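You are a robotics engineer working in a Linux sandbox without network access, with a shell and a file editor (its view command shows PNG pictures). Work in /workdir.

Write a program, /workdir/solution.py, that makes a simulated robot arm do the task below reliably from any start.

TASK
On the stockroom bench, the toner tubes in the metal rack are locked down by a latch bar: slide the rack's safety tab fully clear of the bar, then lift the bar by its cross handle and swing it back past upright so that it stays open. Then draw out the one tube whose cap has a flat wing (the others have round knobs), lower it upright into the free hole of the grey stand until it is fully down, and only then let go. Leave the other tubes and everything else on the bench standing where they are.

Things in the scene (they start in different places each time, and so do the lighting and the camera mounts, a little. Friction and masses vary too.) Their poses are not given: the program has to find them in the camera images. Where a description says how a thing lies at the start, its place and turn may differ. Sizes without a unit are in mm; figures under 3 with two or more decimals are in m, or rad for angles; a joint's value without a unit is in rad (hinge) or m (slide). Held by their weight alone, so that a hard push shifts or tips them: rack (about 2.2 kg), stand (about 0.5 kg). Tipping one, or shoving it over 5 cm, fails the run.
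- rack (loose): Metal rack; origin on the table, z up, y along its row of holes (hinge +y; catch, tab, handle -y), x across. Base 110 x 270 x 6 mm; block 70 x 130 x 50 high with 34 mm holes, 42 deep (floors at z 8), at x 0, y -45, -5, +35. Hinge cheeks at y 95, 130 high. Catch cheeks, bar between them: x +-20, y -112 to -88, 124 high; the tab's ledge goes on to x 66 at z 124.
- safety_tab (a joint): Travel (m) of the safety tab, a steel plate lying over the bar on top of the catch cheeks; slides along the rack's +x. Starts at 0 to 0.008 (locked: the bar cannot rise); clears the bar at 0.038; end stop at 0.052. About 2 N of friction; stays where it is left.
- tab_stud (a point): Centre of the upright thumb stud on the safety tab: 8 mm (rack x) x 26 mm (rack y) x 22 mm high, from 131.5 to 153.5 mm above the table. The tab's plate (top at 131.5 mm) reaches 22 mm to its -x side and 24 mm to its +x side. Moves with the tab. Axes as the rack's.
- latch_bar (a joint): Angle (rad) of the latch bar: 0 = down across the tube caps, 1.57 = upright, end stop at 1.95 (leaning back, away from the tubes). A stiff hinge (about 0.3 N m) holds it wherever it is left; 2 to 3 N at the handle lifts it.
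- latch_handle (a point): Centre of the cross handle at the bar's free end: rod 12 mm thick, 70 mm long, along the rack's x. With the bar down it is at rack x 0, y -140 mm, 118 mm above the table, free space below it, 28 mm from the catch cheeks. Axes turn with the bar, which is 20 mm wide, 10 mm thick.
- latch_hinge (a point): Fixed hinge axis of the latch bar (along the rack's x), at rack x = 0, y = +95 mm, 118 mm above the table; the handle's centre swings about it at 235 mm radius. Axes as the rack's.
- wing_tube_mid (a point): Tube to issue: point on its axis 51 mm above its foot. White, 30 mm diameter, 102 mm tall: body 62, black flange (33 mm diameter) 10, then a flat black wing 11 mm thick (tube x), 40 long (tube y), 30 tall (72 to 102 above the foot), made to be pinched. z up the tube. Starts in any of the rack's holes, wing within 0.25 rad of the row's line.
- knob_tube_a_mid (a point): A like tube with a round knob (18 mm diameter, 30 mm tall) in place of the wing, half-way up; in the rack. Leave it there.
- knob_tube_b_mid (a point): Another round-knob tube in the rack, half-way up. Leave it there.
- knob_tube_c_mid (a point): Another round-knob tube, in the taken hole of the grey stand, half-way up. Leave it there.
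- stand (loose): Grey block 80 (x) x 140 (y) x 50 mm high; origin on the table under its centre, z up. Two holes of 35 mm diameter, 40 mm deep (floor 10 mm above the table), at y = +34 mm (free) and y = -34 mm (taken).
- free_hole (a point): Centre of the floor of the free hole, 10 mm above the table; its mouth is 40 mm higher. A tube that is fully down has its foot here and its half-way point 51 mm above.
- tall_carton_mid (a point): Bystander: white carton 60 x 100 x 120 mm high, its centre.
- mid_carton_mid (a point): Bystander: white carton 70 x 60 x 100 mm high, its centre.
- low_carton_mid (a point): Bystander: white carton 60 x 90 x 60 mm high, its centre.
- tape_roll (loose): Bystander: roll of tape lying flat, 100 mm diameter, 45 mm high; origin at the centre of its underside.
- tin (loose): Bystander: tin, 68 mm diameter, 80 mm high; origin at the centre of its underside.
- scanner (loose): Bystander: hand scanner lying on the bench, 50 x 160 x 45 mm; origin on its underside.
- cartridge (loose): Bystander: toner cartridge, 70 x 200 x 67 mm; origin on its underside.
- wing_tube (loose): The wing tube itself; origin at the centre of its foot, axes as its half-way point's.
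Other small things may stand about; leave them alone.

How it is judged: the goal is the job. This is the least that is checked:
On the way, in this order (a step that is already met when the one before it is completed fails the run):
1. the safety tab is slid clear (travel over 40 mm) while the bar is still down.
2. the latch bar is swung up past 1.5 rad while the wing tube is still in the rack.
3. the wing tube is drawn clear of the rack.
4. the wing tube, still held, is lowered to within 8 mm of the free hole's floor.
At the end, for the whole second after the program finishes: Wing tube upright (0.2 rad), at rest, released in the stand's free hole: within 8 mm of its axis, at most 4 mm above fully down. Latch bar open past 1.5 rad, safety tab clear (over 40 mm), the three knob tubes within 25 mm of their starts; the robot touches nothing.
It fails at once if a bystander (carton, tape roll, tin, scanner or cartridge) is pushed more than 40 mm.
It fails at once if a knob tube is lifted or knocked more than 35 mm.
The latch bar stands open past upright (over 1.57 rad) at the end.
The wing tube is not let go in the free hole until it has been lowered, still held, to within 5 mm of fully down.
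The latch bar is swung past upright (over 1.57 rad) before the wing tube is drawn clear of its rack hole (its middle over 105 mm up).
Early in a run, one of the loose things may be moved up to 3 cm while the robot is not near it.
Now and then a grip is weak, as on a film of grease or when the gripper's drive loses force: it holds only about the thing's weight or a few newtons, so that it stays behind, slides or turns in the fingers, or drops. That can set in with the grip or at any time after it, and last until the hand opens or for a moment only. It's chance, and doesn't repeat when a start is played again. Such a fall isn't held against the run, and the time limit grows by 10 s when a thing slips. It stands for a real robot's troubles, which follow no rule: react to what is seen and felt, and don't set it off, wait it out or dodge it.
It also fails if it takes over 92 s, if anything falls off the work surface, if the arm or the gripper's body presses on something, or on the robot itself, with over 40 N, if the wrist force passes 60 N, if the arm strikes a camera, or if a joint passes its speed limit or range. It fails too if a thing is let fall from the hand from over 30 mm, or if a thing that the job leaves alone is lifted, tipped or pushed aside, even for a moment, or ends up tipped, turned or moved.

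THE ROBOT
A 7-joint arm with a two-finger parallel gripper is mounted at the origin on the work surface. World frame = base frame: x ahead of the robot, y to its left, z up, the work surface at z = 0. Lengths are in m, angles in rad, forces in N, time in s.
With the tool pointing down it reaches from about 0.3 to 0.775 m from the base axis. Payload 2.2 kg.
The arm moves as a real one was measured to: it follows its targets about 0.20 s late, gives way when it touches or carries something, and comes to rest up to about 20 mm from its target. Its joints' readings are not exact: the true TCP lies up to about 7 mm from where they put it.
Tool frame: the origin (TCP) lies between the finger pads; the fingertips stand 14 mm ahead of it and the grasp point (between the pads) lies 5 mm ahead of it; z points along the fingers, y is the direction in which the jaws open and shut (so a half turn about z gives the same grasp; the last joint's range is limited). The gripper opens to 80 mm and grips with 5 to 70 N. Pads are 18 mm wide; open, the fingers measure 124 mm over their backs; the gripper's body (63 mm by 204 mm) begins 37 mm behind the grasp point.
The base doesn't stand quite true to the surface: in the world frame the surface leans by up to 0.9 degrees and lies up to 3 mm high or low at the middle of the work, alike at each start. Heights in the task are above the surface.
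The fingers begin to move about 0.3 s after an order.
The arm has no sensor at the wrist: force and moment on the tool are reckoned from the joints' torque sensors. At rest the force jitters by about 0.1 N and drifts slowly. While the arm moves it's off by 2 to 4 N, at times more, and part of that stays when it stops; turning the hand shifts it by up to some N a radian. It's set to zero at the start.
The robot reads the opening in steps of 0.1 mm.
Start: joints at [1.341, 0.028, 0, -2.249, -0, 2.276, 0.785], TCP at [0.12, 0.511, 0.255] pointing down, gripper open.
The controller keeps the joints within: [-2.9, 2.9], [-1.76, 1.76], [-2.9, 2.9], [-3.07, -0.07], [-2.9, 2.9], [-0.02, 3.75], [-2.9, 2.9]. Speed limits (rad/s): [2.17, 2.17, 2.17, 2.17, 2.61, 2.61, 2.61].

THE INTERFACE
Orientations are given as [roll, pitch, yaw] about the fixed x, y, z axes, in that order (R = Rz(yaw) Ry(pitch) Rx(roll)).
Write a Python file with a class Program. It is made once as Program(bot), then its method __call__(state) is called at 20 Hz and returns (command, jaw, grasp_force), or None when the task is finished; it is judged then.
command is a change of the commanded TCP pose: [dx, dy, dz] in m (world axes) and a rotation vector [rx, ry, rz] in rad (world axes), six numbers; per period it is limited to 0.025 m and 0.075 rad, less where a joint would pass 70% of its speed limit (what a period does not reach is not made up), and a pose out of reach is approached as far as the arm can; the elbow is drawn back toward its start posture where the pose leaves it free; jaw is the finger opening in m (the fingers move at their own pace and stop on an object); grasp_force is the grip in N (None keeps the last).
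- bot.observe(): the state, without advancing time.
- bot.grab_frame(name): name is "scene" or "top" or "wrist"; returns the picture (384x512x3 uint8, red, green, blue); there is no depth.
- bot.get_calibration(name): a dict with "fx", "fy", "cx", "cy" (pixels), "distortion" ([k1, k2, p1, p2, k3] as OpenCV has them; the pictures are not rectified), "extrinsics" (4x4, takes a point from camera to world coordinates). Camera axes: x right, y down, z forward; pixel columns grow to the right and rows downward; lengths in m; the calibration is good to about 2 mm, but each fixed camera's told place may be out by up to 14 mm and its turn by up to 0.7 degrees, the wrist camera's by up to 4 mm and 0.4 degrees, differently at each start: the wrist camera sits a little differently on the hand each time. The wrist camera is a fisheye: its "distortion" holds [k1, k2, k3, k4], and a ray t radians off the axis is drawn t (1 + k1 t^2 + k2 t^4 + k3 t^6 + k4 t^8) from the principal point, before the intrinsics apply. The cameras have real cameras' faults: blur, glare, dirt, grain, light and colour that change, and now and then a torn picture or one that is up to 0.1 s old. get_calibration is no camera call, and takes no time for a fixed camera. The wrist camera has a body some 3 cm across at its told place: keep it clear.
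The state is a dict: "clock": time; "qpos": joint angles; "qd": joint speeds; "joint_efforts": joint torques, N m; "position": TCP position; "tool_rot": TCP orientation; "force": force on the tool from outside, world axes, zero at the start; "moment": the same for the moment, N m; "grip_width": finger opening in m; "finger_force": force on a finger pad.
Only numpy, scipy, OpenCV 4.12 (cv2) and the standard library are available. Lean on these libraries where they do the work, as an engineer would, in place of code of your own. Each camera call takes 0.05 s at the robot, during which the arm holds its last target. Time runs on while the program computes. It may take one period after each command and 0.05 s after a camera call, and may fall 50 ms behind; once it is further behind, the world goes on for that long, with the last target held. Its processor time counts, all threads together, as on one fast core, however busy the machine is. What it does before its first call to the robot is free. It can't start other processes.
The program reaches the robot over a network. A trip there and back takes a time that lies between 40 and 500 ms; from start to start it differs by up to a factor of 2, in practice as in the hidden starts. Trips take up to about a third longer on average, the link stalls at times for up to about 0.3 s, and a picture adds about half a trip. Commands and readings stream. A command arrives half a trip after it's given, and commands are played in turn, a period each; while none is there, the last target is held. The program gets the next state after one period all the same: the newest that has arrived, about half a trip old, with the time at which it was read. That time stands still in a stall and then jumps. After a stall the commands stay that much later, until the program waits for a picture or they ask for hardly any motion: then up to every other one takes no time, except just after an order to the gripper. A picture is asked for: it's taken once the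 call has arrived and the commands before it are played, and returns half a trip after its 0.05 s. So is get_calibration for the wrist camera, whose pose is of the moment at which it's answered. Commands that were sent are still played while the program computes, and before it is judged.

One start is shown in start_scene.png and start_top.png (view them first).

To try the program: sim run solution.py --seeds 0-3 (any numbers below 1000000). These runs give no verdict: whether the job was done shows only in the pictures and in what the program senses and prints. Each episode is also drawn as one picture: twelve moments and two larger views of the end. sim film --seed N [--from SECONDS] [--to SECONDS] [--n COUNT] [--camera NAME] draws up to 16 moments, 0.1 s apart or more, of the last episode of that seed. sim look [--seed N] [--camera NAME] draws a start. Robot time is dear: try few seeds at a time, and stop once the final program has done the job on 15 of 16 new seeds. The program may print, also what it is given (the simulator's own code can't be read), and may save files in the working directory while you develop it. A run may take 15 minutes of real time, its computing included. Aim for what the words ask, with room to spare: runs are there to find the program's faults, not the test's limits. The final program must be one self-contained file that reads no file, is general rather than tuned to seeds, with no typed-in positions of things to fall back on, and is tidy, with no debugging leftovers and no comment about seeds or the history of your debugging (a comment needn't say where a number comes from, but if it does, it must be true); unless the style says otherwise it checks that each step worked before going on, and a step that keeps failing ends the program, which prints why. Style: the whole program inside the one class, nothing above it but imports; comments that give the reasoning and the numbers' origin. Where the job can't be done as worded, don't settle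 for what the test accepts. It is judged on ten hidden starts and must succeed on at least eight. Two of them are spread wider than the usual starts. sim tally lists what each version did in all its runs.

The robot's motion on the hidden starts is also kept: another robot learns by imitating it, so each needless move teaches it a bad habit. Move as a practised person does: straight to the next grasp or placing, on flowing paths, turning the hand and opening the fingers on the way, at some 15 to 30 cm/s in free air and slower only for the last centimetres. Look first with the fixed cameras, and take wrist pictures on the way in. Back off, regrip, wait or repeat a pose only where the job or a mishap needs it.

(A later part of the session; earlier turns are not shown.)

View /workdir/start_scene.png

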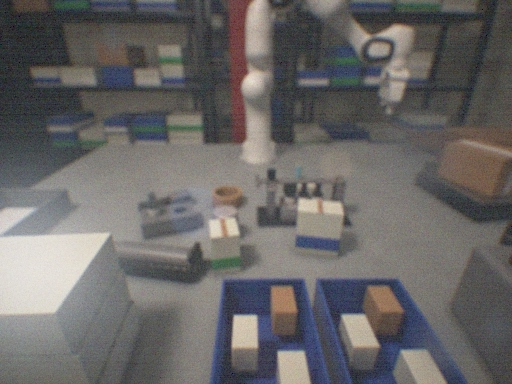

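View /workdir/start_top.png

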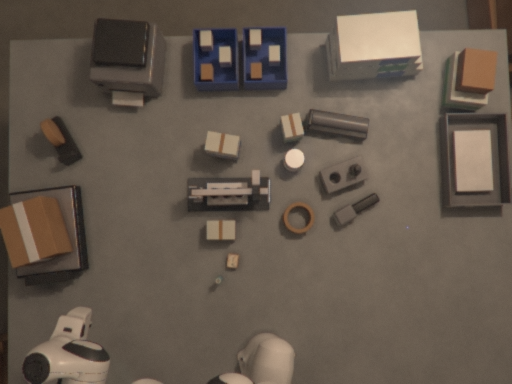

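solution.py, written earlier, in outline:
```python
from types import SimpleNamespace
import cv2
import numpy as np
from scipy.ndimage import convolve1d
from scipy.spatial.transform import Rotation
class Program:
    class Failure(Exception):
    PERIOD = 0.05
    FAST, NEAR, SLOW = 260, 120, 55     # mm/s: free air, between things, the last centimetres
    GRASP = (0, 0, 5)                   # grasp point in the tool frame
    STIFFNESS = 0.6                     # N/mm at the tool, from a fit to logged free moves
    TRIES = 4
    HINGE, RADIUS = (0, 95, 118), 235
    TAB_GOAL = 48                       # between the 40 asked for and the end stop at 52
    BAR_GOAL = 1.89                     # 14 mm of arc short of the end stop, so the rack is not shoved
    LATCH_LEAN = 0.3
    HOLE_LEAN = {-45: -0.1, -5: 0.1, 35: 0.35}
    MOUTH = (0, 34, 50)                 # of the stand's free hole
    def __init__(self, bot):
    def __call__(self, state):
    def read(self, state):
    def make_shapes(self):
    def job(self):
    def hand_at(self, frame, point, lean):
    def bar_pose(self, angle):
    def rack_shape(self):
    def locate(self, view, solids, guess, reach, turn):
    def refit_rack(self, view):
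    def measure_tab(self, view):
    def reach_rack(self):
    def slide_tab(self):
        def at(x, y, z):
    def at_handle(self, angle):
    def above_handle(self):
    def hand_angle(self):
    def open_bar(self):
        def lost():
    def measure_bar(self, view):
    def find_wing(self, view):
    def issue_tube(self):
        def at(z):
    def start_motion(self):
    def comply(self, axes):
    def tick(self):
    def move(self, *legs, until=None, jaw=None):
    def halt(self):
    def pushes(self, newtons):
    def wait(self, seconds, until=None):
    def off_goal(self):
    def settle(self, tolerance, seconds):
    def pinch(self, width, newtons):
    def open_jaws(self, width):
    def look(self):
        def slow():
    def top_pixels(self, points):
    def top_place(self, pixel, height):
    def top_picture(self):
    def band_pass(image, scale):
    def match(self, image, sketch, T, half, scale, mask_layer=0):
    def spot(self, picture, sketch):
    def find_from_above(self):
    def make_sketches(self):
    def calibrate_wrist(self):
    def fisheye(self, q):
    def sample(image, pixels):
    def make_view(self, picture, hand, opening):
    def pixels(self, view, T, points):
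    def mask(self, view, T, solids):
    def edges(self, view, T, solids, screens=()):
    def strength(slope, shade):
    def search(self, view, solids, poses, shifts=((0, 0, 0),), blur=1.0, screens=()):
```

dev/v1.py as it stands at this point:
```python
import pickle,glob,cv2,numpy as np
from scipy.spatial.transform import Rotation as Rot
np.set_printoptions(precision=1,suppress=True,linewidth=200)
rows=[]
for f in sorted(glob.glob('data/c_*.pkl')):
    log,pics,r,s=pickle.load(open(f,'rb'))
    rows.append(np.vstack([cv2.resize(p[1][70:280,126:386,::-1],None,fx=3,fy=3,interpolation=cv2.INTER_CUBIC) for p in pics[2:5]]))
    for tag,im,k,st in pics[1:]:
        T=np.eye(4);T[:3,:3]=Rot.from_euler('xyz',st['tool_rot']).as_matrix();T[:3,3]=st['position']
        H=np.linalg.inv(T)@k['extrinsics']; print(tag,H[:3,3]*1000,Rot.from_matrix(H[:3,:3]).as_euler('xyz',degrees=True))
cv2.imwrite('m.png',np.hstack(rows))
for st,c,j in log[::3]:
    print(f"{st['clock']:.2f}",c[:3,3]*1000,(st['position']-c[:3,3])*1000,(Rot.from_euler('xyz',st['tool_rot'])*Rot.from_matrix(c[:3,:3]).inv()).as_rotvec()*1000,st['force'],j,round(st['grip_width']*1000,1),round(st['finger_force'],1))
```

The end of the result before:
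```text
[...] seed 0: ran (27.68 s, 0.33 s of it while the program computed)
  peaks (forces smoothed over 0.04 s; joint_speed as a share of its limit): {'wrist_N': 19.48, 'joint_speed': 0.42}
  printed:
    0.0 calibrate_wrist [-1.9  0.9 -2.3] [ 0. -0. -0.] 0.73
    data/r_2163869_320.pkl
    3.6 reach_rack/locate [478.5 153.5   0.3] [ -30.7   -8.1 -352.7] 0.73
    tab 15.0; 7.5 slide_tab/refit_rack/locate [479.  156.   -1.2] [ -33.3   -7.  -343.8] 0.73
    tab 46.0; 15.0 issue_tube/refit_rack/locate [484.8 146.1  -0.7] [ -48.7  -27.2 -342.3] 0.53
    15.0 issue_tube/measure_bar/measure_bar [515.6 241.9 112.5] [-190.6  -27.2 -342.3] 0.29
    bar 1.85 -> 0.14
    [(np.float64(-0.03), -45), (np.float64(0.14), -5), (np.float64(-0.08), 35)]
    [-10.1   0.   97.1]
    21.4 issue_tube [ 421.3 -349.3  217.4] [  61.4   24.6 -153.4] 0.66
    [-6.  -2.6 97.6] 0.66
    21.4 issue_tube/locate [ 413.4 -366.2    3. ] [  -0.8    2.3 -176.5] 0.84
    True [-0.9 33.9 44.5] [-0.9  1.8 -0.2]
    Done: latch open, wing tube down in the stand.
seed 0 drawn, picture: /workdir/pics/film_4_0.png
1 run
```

```bash
cd /workdir; cat > dev/an.py <<'E'
import sys;sys.path.insert(0,'.')
from solution import *
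import pickle,glob
np.set_printoptions(precision=1,suppress=True,linewidth=200)
P=Program(None)
def load(k):
    fs=sorted(glob.glob('data/r_*'));f=fs[int(k)] if len(str(k))<4 else [x for x in fs if str(k) in x][0]
    d=pickle.load(open(f,'rb'));P.lens=d['lens'];P.top=d['top'];return d
def view(w): P.mount=w['mount'];return P.make_view(w['im'],w['hand'],w['opening'])
def draw(w,fits,box=(166,70,336,280),k=3):
    v=view(w);o=cv2.resize(w['im'][box[1]:box[3],box[0]:box[2],::-1],None,fx=k,fy=k,interpolation=cv2.INTER_CUBIC)
    for (sol,T,*_),col in zip(fits,[(0,0,255),(0,255,0),(255,0,0),(0,255,255)]*3):
        e,n,s=P.edges(v,T,sol);uv=P.pixels(v,T,e.mean(1))
        for p in (uv-box[:2]+.5)*k-.5: cv2.circle(o,tuple(np.int32(p*8)),8,col,-1,cv2.LINE_AA,3)
    cv2.putText(o,f"{w['t']:.1f}",(5,20),0,.6,(0,255,255),2)
    return o
def tile(ims,n):
    ims=ims+[ims[0]*0]*(-len(ims)%n);cv2.imwrite('m.png',np.vstack([np.hstack(ims[i:i+n]) for i in range(0,len(ims),n)]))
if __name__=='__main__':
    d=load(sys.argv[1]);tile([draw(w,w['fits']) for w in d['views'][1:]],3)
    if len(sys.argv)>2:
      a,b,n=map(float,sys.argv[2:5])
      for l in d['log'][::int(n)]:
        st=l['st']
        if a<=st['clock']<=b:
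            F=l['rack'] if l['hand'][1,3]>-.12 else l['stand'];p=P.put(l['hand'],l['tip'])
            print(f"{st['clock']:.2f}",l['w'][-16:],P.local(F,p),'e',l['err'][:3]@F[:3,:3],'tr',(l['trim'][:3]@F[:3,:3]).round(),'F',st['force']@F[:3,:3],round(st['grip_width']*1000,1),round(st['finger_force']))
E
python3 dev/an.py -1 2.5 30 5
```

View /workdir/m.png

View /workdir/pics/film_4_0.png

```text
2.69 reach_rack/move [-63.7 -71.1 210.3] e [ 4.   6.7 -2.2] tr [ 3.  5. -0.] F [-1.9 -1.4  0.4] 80.0 0
2.94 reach_rack/move [  -7.3 -101.8  204.6] e [ 1.8  2.5 -1.6] tr [ 6.  8. -2.] F [1.2 0.2 2.5] 80.0 0
3.19 h_rack/look/wait [  23.2 -113.3  198.7] e [-2.1 -3.5  1.8] tr [ 5.  7. -2.] F [ 0.3 -0.8  1.3] 80.0 0
3.44 h_rack/look/wait [  24.7 -112.2  196.4] e [-0.6 -6.6  3.8] tr [3. 3. 1.] F [-2.2 -0.4  1.2] 80.0 0
3.88 slide_tab/move [  27.7 -113.   193.1] e [-0.2 -0.   2.1] tr [3. 2. 4.] F [ 0.3 -0.7  0.2] 80.0 0
4.13 slide_tab/move [  24.9 -107.8  192. ] e [ 2.4 -3.8 -1.4] tr [4. 0. 3.] F [ 1.1 -0.6  1.6] 80.0 0
4.38 slide_tab/move [  21.1 -103.3  171. ] e [ 5.3 -2.1 -0.6] tr [ 8. -3.  2.] F [-1.9 -0.6  0. ] 80.0 0
4.63 slide_tab/move [  26.9 -105.2  152.3] e [1.3 3.9 1.6] tr [11. -1.  3.] F [-2.4 -0.3  0.2] 80.0 0
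4.88 slide_tab/move [  40.3 -102.7  151.8] e [-0.4  2.7 -3.4] tr [11.  2.  1.] F [-2.9 -1.8  1.5] 80.0 1
5.13 slide_tab/move [  51.  -101.1  150.8] e [-0.   1.1 -2.7] tr [11.  3. -2.] F [-3.  -1.9  2.3] 80.0 1
5.38 slide_tab/move [ 65.1 -99.5 148.7] e [-0.  -0.5 -0.7] tr [11.  3. -3.] F [-3.3  0.5  4. ] 80.0 1
5.63 _tab/settle/wait [ 78.5 -99.1 147.6] e [ 0.  -0.9  0.4] tr [11.  2. -3.] F [-3.5 -0.1  1.8] 80.0 1
5.88 slide_tab/move [ 82.9 -98.8 147. ] e [-0.1 -1.3  1. ] tr [11.  2. -2.] F [-3.8 -0.3  3.4] 80.1 2
6.13 slide_tab/move [ 82.9 -99.2 146.3] e [ 0.3 -1.2  1.8] tr [11.  0. -1.] F [-2.9  2.6  0.4] 80.0 1
6.38 slide_tab/move [  82.4 -116.   142.7] e [-7.1  3.6  6.2] tr [8. 1. 3.] F [0.2 0.  1.7] 80.0 0
6.63 slide_tab/move [  67.3 -139.4  146. ] e [-3.9  4.8  4.3] tr [2. 5. 8.] F [0.3 0.  0.5] 80.0 0
6.88 slide_tab/move [  32.4 -136.9  153.4] e [ 0.2 -6.3 -2.2] tr [2. 2. 8.] F [1.1 1.6 1.7] 80.0 0
7.13 de_tab/look/wait [   7.8 -144.3  153.2] e [ 0.5 -5.4 -1.8] tr [ 2. -3.  6.] F [-1.2  1.1  1.7] 80.0 0
7.38 de_tab/look/wait [   2.1 -152.   152.2] e [-0.2  1.9 -0.8] tr [ 2. -4.  5.] F [ 0.5 -0.7  0.3] 80.0 0
7.75 open_bar/move [   0.3 -152.6  153.4] e [-1.2 -0.7 -0.9] tr [ 1. -3.  4.] F [ 0.8  2.  -0.5] 80.0 0
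8.00 open_bar/move [  -0.9 -153.4  152.1] e [-0.2  0.3  0.1] tr [ 1. -4.  4.] F [0.1 0.4 1.2] 80.0 0
8.25 open_bar/move [  -3.8 -150.3  145.8] e [ 2.9 -0.4 -0. ] tr [ 2. -4.  4.] F [-1.2 -1.8  1.9] 80.0 0
8.50 n_bar/pinch/wait [  -6.3 -146.1  130.4] e [5.9 1.1 0.6] tr [ 7. -3.  4.] F [-3.6 -1.2 10.3] 80.0 6
8.75 n_bar/pinch/wait [  -0.8 -143.5  125.9] e [ 0.7  2.4 -5.1] tr [ 9. -2.  1.] F [0.1 1.3 0.1] 80.0 0
9.00 n_bar/pinch/wait [   0.7 -141.1  119.9] e [-0.7  1.  -1.6] tr [ 8. -0. -2.] F [-5.  -5.5 10.5] 69.6 25
9.25 open_bar/move [   0.8 -141.1  119.9] e [-0.9 -0.1  0.6] tr [ 8.  0. -3.] F [-5.5 -5.4 10.4] 69.6 25
9.50 open_bar/move [   0.9 -141.1  120.1] e [ 1.7  1.1 -6. ] tr [ 8.  1. -4.] F [-3.9 -4.6  3.3] 69.6 25
9.75 open_bar/move [   1.9 -140.7  122.3] e [ 4.1  0.2 -6. ] tr [12.  2. -9.] F [-1.9 -5.  -2.6] 69.6 25
10.00 open_bar/move [   7.5 -135.5  144.3] e [-4.  -3.2 -6.1] tr [ 12.   2. -15.] F [-3.4 -5.7 -4.3] 69.6 25
10.25 open_bar/move [   9.7 -121.4  183.2] e [-1.9 -6.8 -6.2] tr [ 10.  -1. -20.] F [-0.8 -5.4 -1.5] 69.6 25
10.50 open_bar/move [   9.1 -104.8  220.8] e [-2.  -6.6 -4.8] tr [  9.  -6. -22.] F [-1.2 -5.9  0. ] 69.6 25
10.75 open_bar/move [  8.7 -83.7 254. ] e [-2.  -4.  -0.7] tr [  8. -10. -22.] F [-1.4 -6.8  0.4] 69.6 25
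11.00 open_bar/move [  8.2 -52.  287.8] e [ 1.  -1.2 -3.3] tr [  8. -11. -22.] F [-0.  -5.1  0.3] 69.6 25
11.25 open_bar/move [  6.8 -15.9 315.9] e [-0.8 -3.2  2.7] tr [ 10. -14. -22.] F [-1.9 -7.   5.9] 69.6 25
11.50 open_bar/move [  6.5  21.9 336.4] e [ 1.1 -0.9  5.5] tr [ 10. -15. -19.] F [-1.  -7.6  9.5] 69.6 25
11.75 open_bar/move [  5.3  67.6 353.5] e [ 0.7 -0.6  2.2] tr [ 10. -16. -16.] F [-1.9 -6.3 12.3] 69.6 25
12.00 open_bar/move [  4.2 112.5 360.7] e [-0.5  1.6  1.2] tr [ 12. -14. -14.] F [-3.2 -4.1 15.6] 69.5 25
12.25 open_bar/move [  3.2 145.3 360.5] e [-2.   5.6  0.7] tr [ 10. -10. -13.] F [-5.5  0.2 17.8] 69.5 25
12.50 open_bar/wait [  2.8 162.9 358.5] e [ 3.6  7.8 -2.4] tr [ 11.  -4. -15.] F [-1.4  1.5 17.3] 69.5 25
12.75 r/open_jaws/wait [  2.4 170.9 356.9] e [-2.3 -3.1 -6.1] tr [  8.  -5. -20.] F [-3.9  2.8 20.8] 69.5 25
13.00 r/open_jaws/wait [  1.9 166.9 343.9] e [-1.9  1.8 -2.7] tr [  6.  -7. -22.] F [0.1 2.2 3.4] 76.4 0
13.25 issue_tube/move [  3.9 159.9 313. ] e [-2.9  5.1  6.2] tr [  4.  -2. -17.] F [-0.4 -2.3 -1.5] 80.0 0
13.50 issue_tube/move [  5.  157.8 320.6] e [-5.1  2.9  6.1] tr [  1.   2. -11.] F [-1.   2.4  1.4] 80.0 0
13.75 issue_tube/move [  5.9 125.1 322.2] e [-4.2 -6.2  5.8] tr [-4. -1. -6.] F [1.1 1.8 1.3] 77.2 0
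14.00 issue_tube/move [  6.4  77.6 281.8] e [ 0.5 -5.3  4.2] tr [-5. -6. -2.] F [ 1.8  1.8 -0. ] 53.4 0
14.25 issue_tube/move [ 10.3  29.  232.3] e [ 2.5  1.2 -0.8] tr [-3. -8. -0.] F [ 0.9  2.2 -0.2] 36.3 0
14.50 issue_tube/move [ 13.  -11.  187.3] e [ 4.6  5.1 -3.4] tr [ 0. -4. -3.] F [-1.8  0.7  1.5] 36.0 0
14.75 e_tube/look/wait [ 16.1 -22.6 160. ] e [3.7 4.4 6.1] tr [ 4.  1. -0.] F [-0.5  0.  -1.6] 36.0 0
15.18 issue_tube/move [ 17.1 -13.4 164.4] e [-2.6 -1.   0.7] tr [3. 1. 2.] F [-1.9 -1.4  0.7] 36.0 0
15.43 issue_tube/move [ 13.8 -13.  162. ] e [-0.5 -1.4 -0.4] tr [ 2. -0.  2.] F [1.4 0.2 0.4] 36.0 0
15.68 issue_tube/move [  1.5 -11.4 142.2] e [ 3.5  1.3 -1.6] tr [4. 0. 1.] F [-1.3  0.9  0.3] 36.0 0
15.93 issue_tube/move [ -2.4  -8.7 119.7] e [ 2.2  1.5 -0. ] tr [6. 1. 1.] F [-1.6  2.8 -1.7] 36.0 0
16.18 issue_tube/move [ -2.1  -8.4 106.1] e [1.  1.7 0. ] tr [8. 3. 1.] F [-0.6  0.4 -1.2] 36.0 0
16.43 _tube/pinch/wait [ -0.5  -7.2 100.8] e [-0.7  0.5  0. ] tr [8. 4. 1.] F [-2.3 -0.1 -1.1] 36.0 0
16.68 _tube/pinch/wait [ -0.2  -6.2 100.9] e [-1.  -0.5 -1.5] tr [ 7.  3. -0.] F [-1.5  0.9 -1. ] 29.1 0
16.93 _tube/pinch/wait [ -0.3  -5.8 100.7] e [-0.9 -0.9 -1.6] tr [ 6.  3. -2.] F [-0.4 -0.5  0.1] 10.7 40
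17.18 issue_tube/move [ -0.3  -5.7 100.7] e [-0.9 -1.  -1. ] tr [ 5.  2. -3.] F [-0.9 -0.8  0.6] 10.7 40
17.43 issue_tube/move [ -0.2  -5.6 101. ] e [-1.  -1.1 -0. ] tr [ 4.  1. -3.] F [-0.5 -1.5 -2.5] 10.7 40
17.68 issue_tube/move [  0.4  -5.  112. ] e [-1.6 -1.7  2.9] tr [ 3. -0. -1.] F [-3.4 -0.7 -2.9] 10.7 40
17.93 issue_tube/move [  0.7  -5.5 143.7] e [-1.9 -1.2 -0. ] tr [ 1. -2. -1.] F [-0.6 -0.8 -1.9] 10.7 40
18.18 issue_tube/move [  2.4  -5.3 205.3] e [-3.4 -2.5 -0.1] tr [-2. -3. -1.] F [-1.7  0.7 -2.2] 10.7 40
18.43 issue_tube/move [  2.6 -22.8 255.3] e [ 1.1 -5.  -6.3] tr [-2. -8. -4.] F [-2.9  2.2  1.1] 10.7 40
18.68 issue_tube/move [ 21.1 -92.4 250.2] e [-2.5 -0.4  6.1] tr [-3. -9. -3.] F [-0.1  1.1 -0.4] 10.7 40
18.93 issue_tube/move [-10.7 369.3 252.5] e [-1.4  0.   6. ] tr [-7. -8.  2.] F [-0.1  0.9 -1.8] 10.7 40
19.18 issue_tube/move [-11.8 305.5 261.4] e [1.9 0.1 1.9] tr [-6. -8.  6.] F [-3.2  2.4 -2. ] 10.7 40
19.43 issue_tube/move [-15.9 241.3 263.7] e [ 6.1  0.  -2.1] tr [-2. -8.  6.] F [-1.   0.6 -1. ] 10.7 40
19.68 issue_tube/move [-15.5 178.6 259.2] e [ 5.9  0.9 -6. ] tr [ 3. -7.  1.] F [-2.9  0.1 -0.2] 10.7 40
19.93 issue_tube/move [-11.1 119.4 240.3] e [ 6.   0.1 -0.4] tr [ 9. -7. -2.] F [-2.2  0.6 -0.8] 10.7 40
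20.18 issue_tube/move [ -2.3  57.9 223.7] e [ 1.  -0.5  2.2] tr [12. -7. -0.] F [-0.7  0.7 -1.1] 10.7 40
20.43 e_tube/look/wait [  1.6  17.5 214.6] e [-1.6  5.8  3.9] tr [11. -5.  2.] F [ 0.9 -0.5 -2.7] 10.7 40
20.68 e_tube/look/wait [  6.3  20.9 213.8] e [-6.1  0.3  3.9] tr [ 7. -1.  6.] F [-1.   0.3 -1.6] 10.7 40
20.93 e_tube/look/wait [  6.6  22.5 214.9] e [-5.9 -1.4  2.8] tr [ 2. -3.  9.] F [-3.   0.8 -3.5] 10.7 40
21.18 e_tube/look/wait [  3.   17.5 219.3] e [-3.   3.3 -1.7] tr [-1. -1.  9.] F [-2.3  0.7 -0.1] 10.7 40
21.53 issue_tube/move [  1.   26.8 122.3] e [ 0.  -3.2 -0.6] tr [-2. -2.  8.] F [-1.8  1.4 -2.6] 10.7 40
21.78 issue_tube/move [  0.3  26.9 119.1] e [ 0.6 -2.5 -0.4] tr [-2. -5.  7.] F [-0.3  1.8 -0.4] 10.7 40
22.03 issue_tube/move [-1.7 31.2 98.6] e [ 2.1 -1.5 -0.2] tr [-1. -6.  7.] F [-2.3  1.5 -0.2] 10.7 40
22.28 issue_tube/move [-2.6 36.5 78. ] e [ 2.7 -3.3 -0.2] tr [ 2. -9.  7.] F [-2.2  1.5 -1.1] 10.7 40
22.53 tube/settle/wait [-2.6 32.1 64.6] e [2.7 1.8 0. ] tr [ 4. -9.  7.] F [-1.   0.1 -1.4] 10.7 40
22.78 tube/settle/wait [-0.9 32.9 62.5] e [ 0.9  1.1 -3.2] tr [ 5. -7.  6.] F [-0.3  0.6 -1.7] 10.7 40
23.03 tube/settle/wait [ 1.7 34.8 62. ] e [-1.7 -0.8 -3.9] tr [ 5. -8.  2.] F [-1.  -1.5 -0.4] 10.7 40
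23.28 tube/settle/wait [ 0.8 32.2 58.5] e [-0.8  1.8 -0.5] tr [ 4. -7.  0.] F [-2.6  0.6 -2. ] 10.7 40
23.65 issue_tube/move [ 1.2 33.5 57. ] e [-1.2  0.5  1. ] tr [ 3. -6.  1.] F [-1.6 -1.7 -1.1] 10.7 40
23.90 issue_tube/move [ 1.1 33.6 56.5] e [-1.1  0.4  0. ] tr [ 2. -6.  1.] F [-1.4 -0.8 -2.2] 10.7 40
24.15 issue_tube/move [-1.2 33.6 50.3] e [1.2 0.4 0. ] tr [ 2. -5.  1.] F [-0.3  1.2 -0.7] 10.7 40
24.40 issue_tube/wait [-0.9 34.4 43.9] e [-0.3 -0.8  4.5] tr [ 1. -6.  3.] F [ 0.2 -0.8 -0.1] 10.7 40
24.65 e/open_jaws/wait [-0.7 33.7 45. ] e [-0.5 -0.1  3.5] tr [ 1. -6.  7.] F [-2.2  1.1  0.1] 10.7 40
24.90 e/open_jaws/wait [ 0.4 32.4 48.1] e [-1.6  1.2  0.4] tr [ 0. -5.  8.] F [-2.7  0.6 -1.7] 10.7 40
25.15 issue_tube/move [ 1.  31.3 50.2] e [-2.2  2.4 -1.7] tr [-2. -4.  7.] F [-1.   0.9 -1.8] 27.3 0
25.40 issue_tube/move [ 0.5 32.2 49.7] e [-1.7  1.5 -0. ] tr [-3. -2.  6.] F [ 0.2  0.2 -1. ] 35.9 0
25.65 issue_tube/move [-0.3 33.8 59.3] e [-0.9 -0.2 -0. ] tr [-5. -1.  6.] F [-0.8  0.5 -1.4] 36.0 0
25.90 issue_tube/move [-2.9 35.  89.9] e [ 1.6 -1.4  0. ] tr [-4. -2.  6.] F [-0.2 -0.1 -2.1] 36.0 0
26.15 e_tube/look/wait [ -3.6  34.8 110. ] e [ 2.3 -1.2 -3.3] tr [-2. -4.  5.] F [-1.2 -1.1 -1. ] 36.0 0
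```

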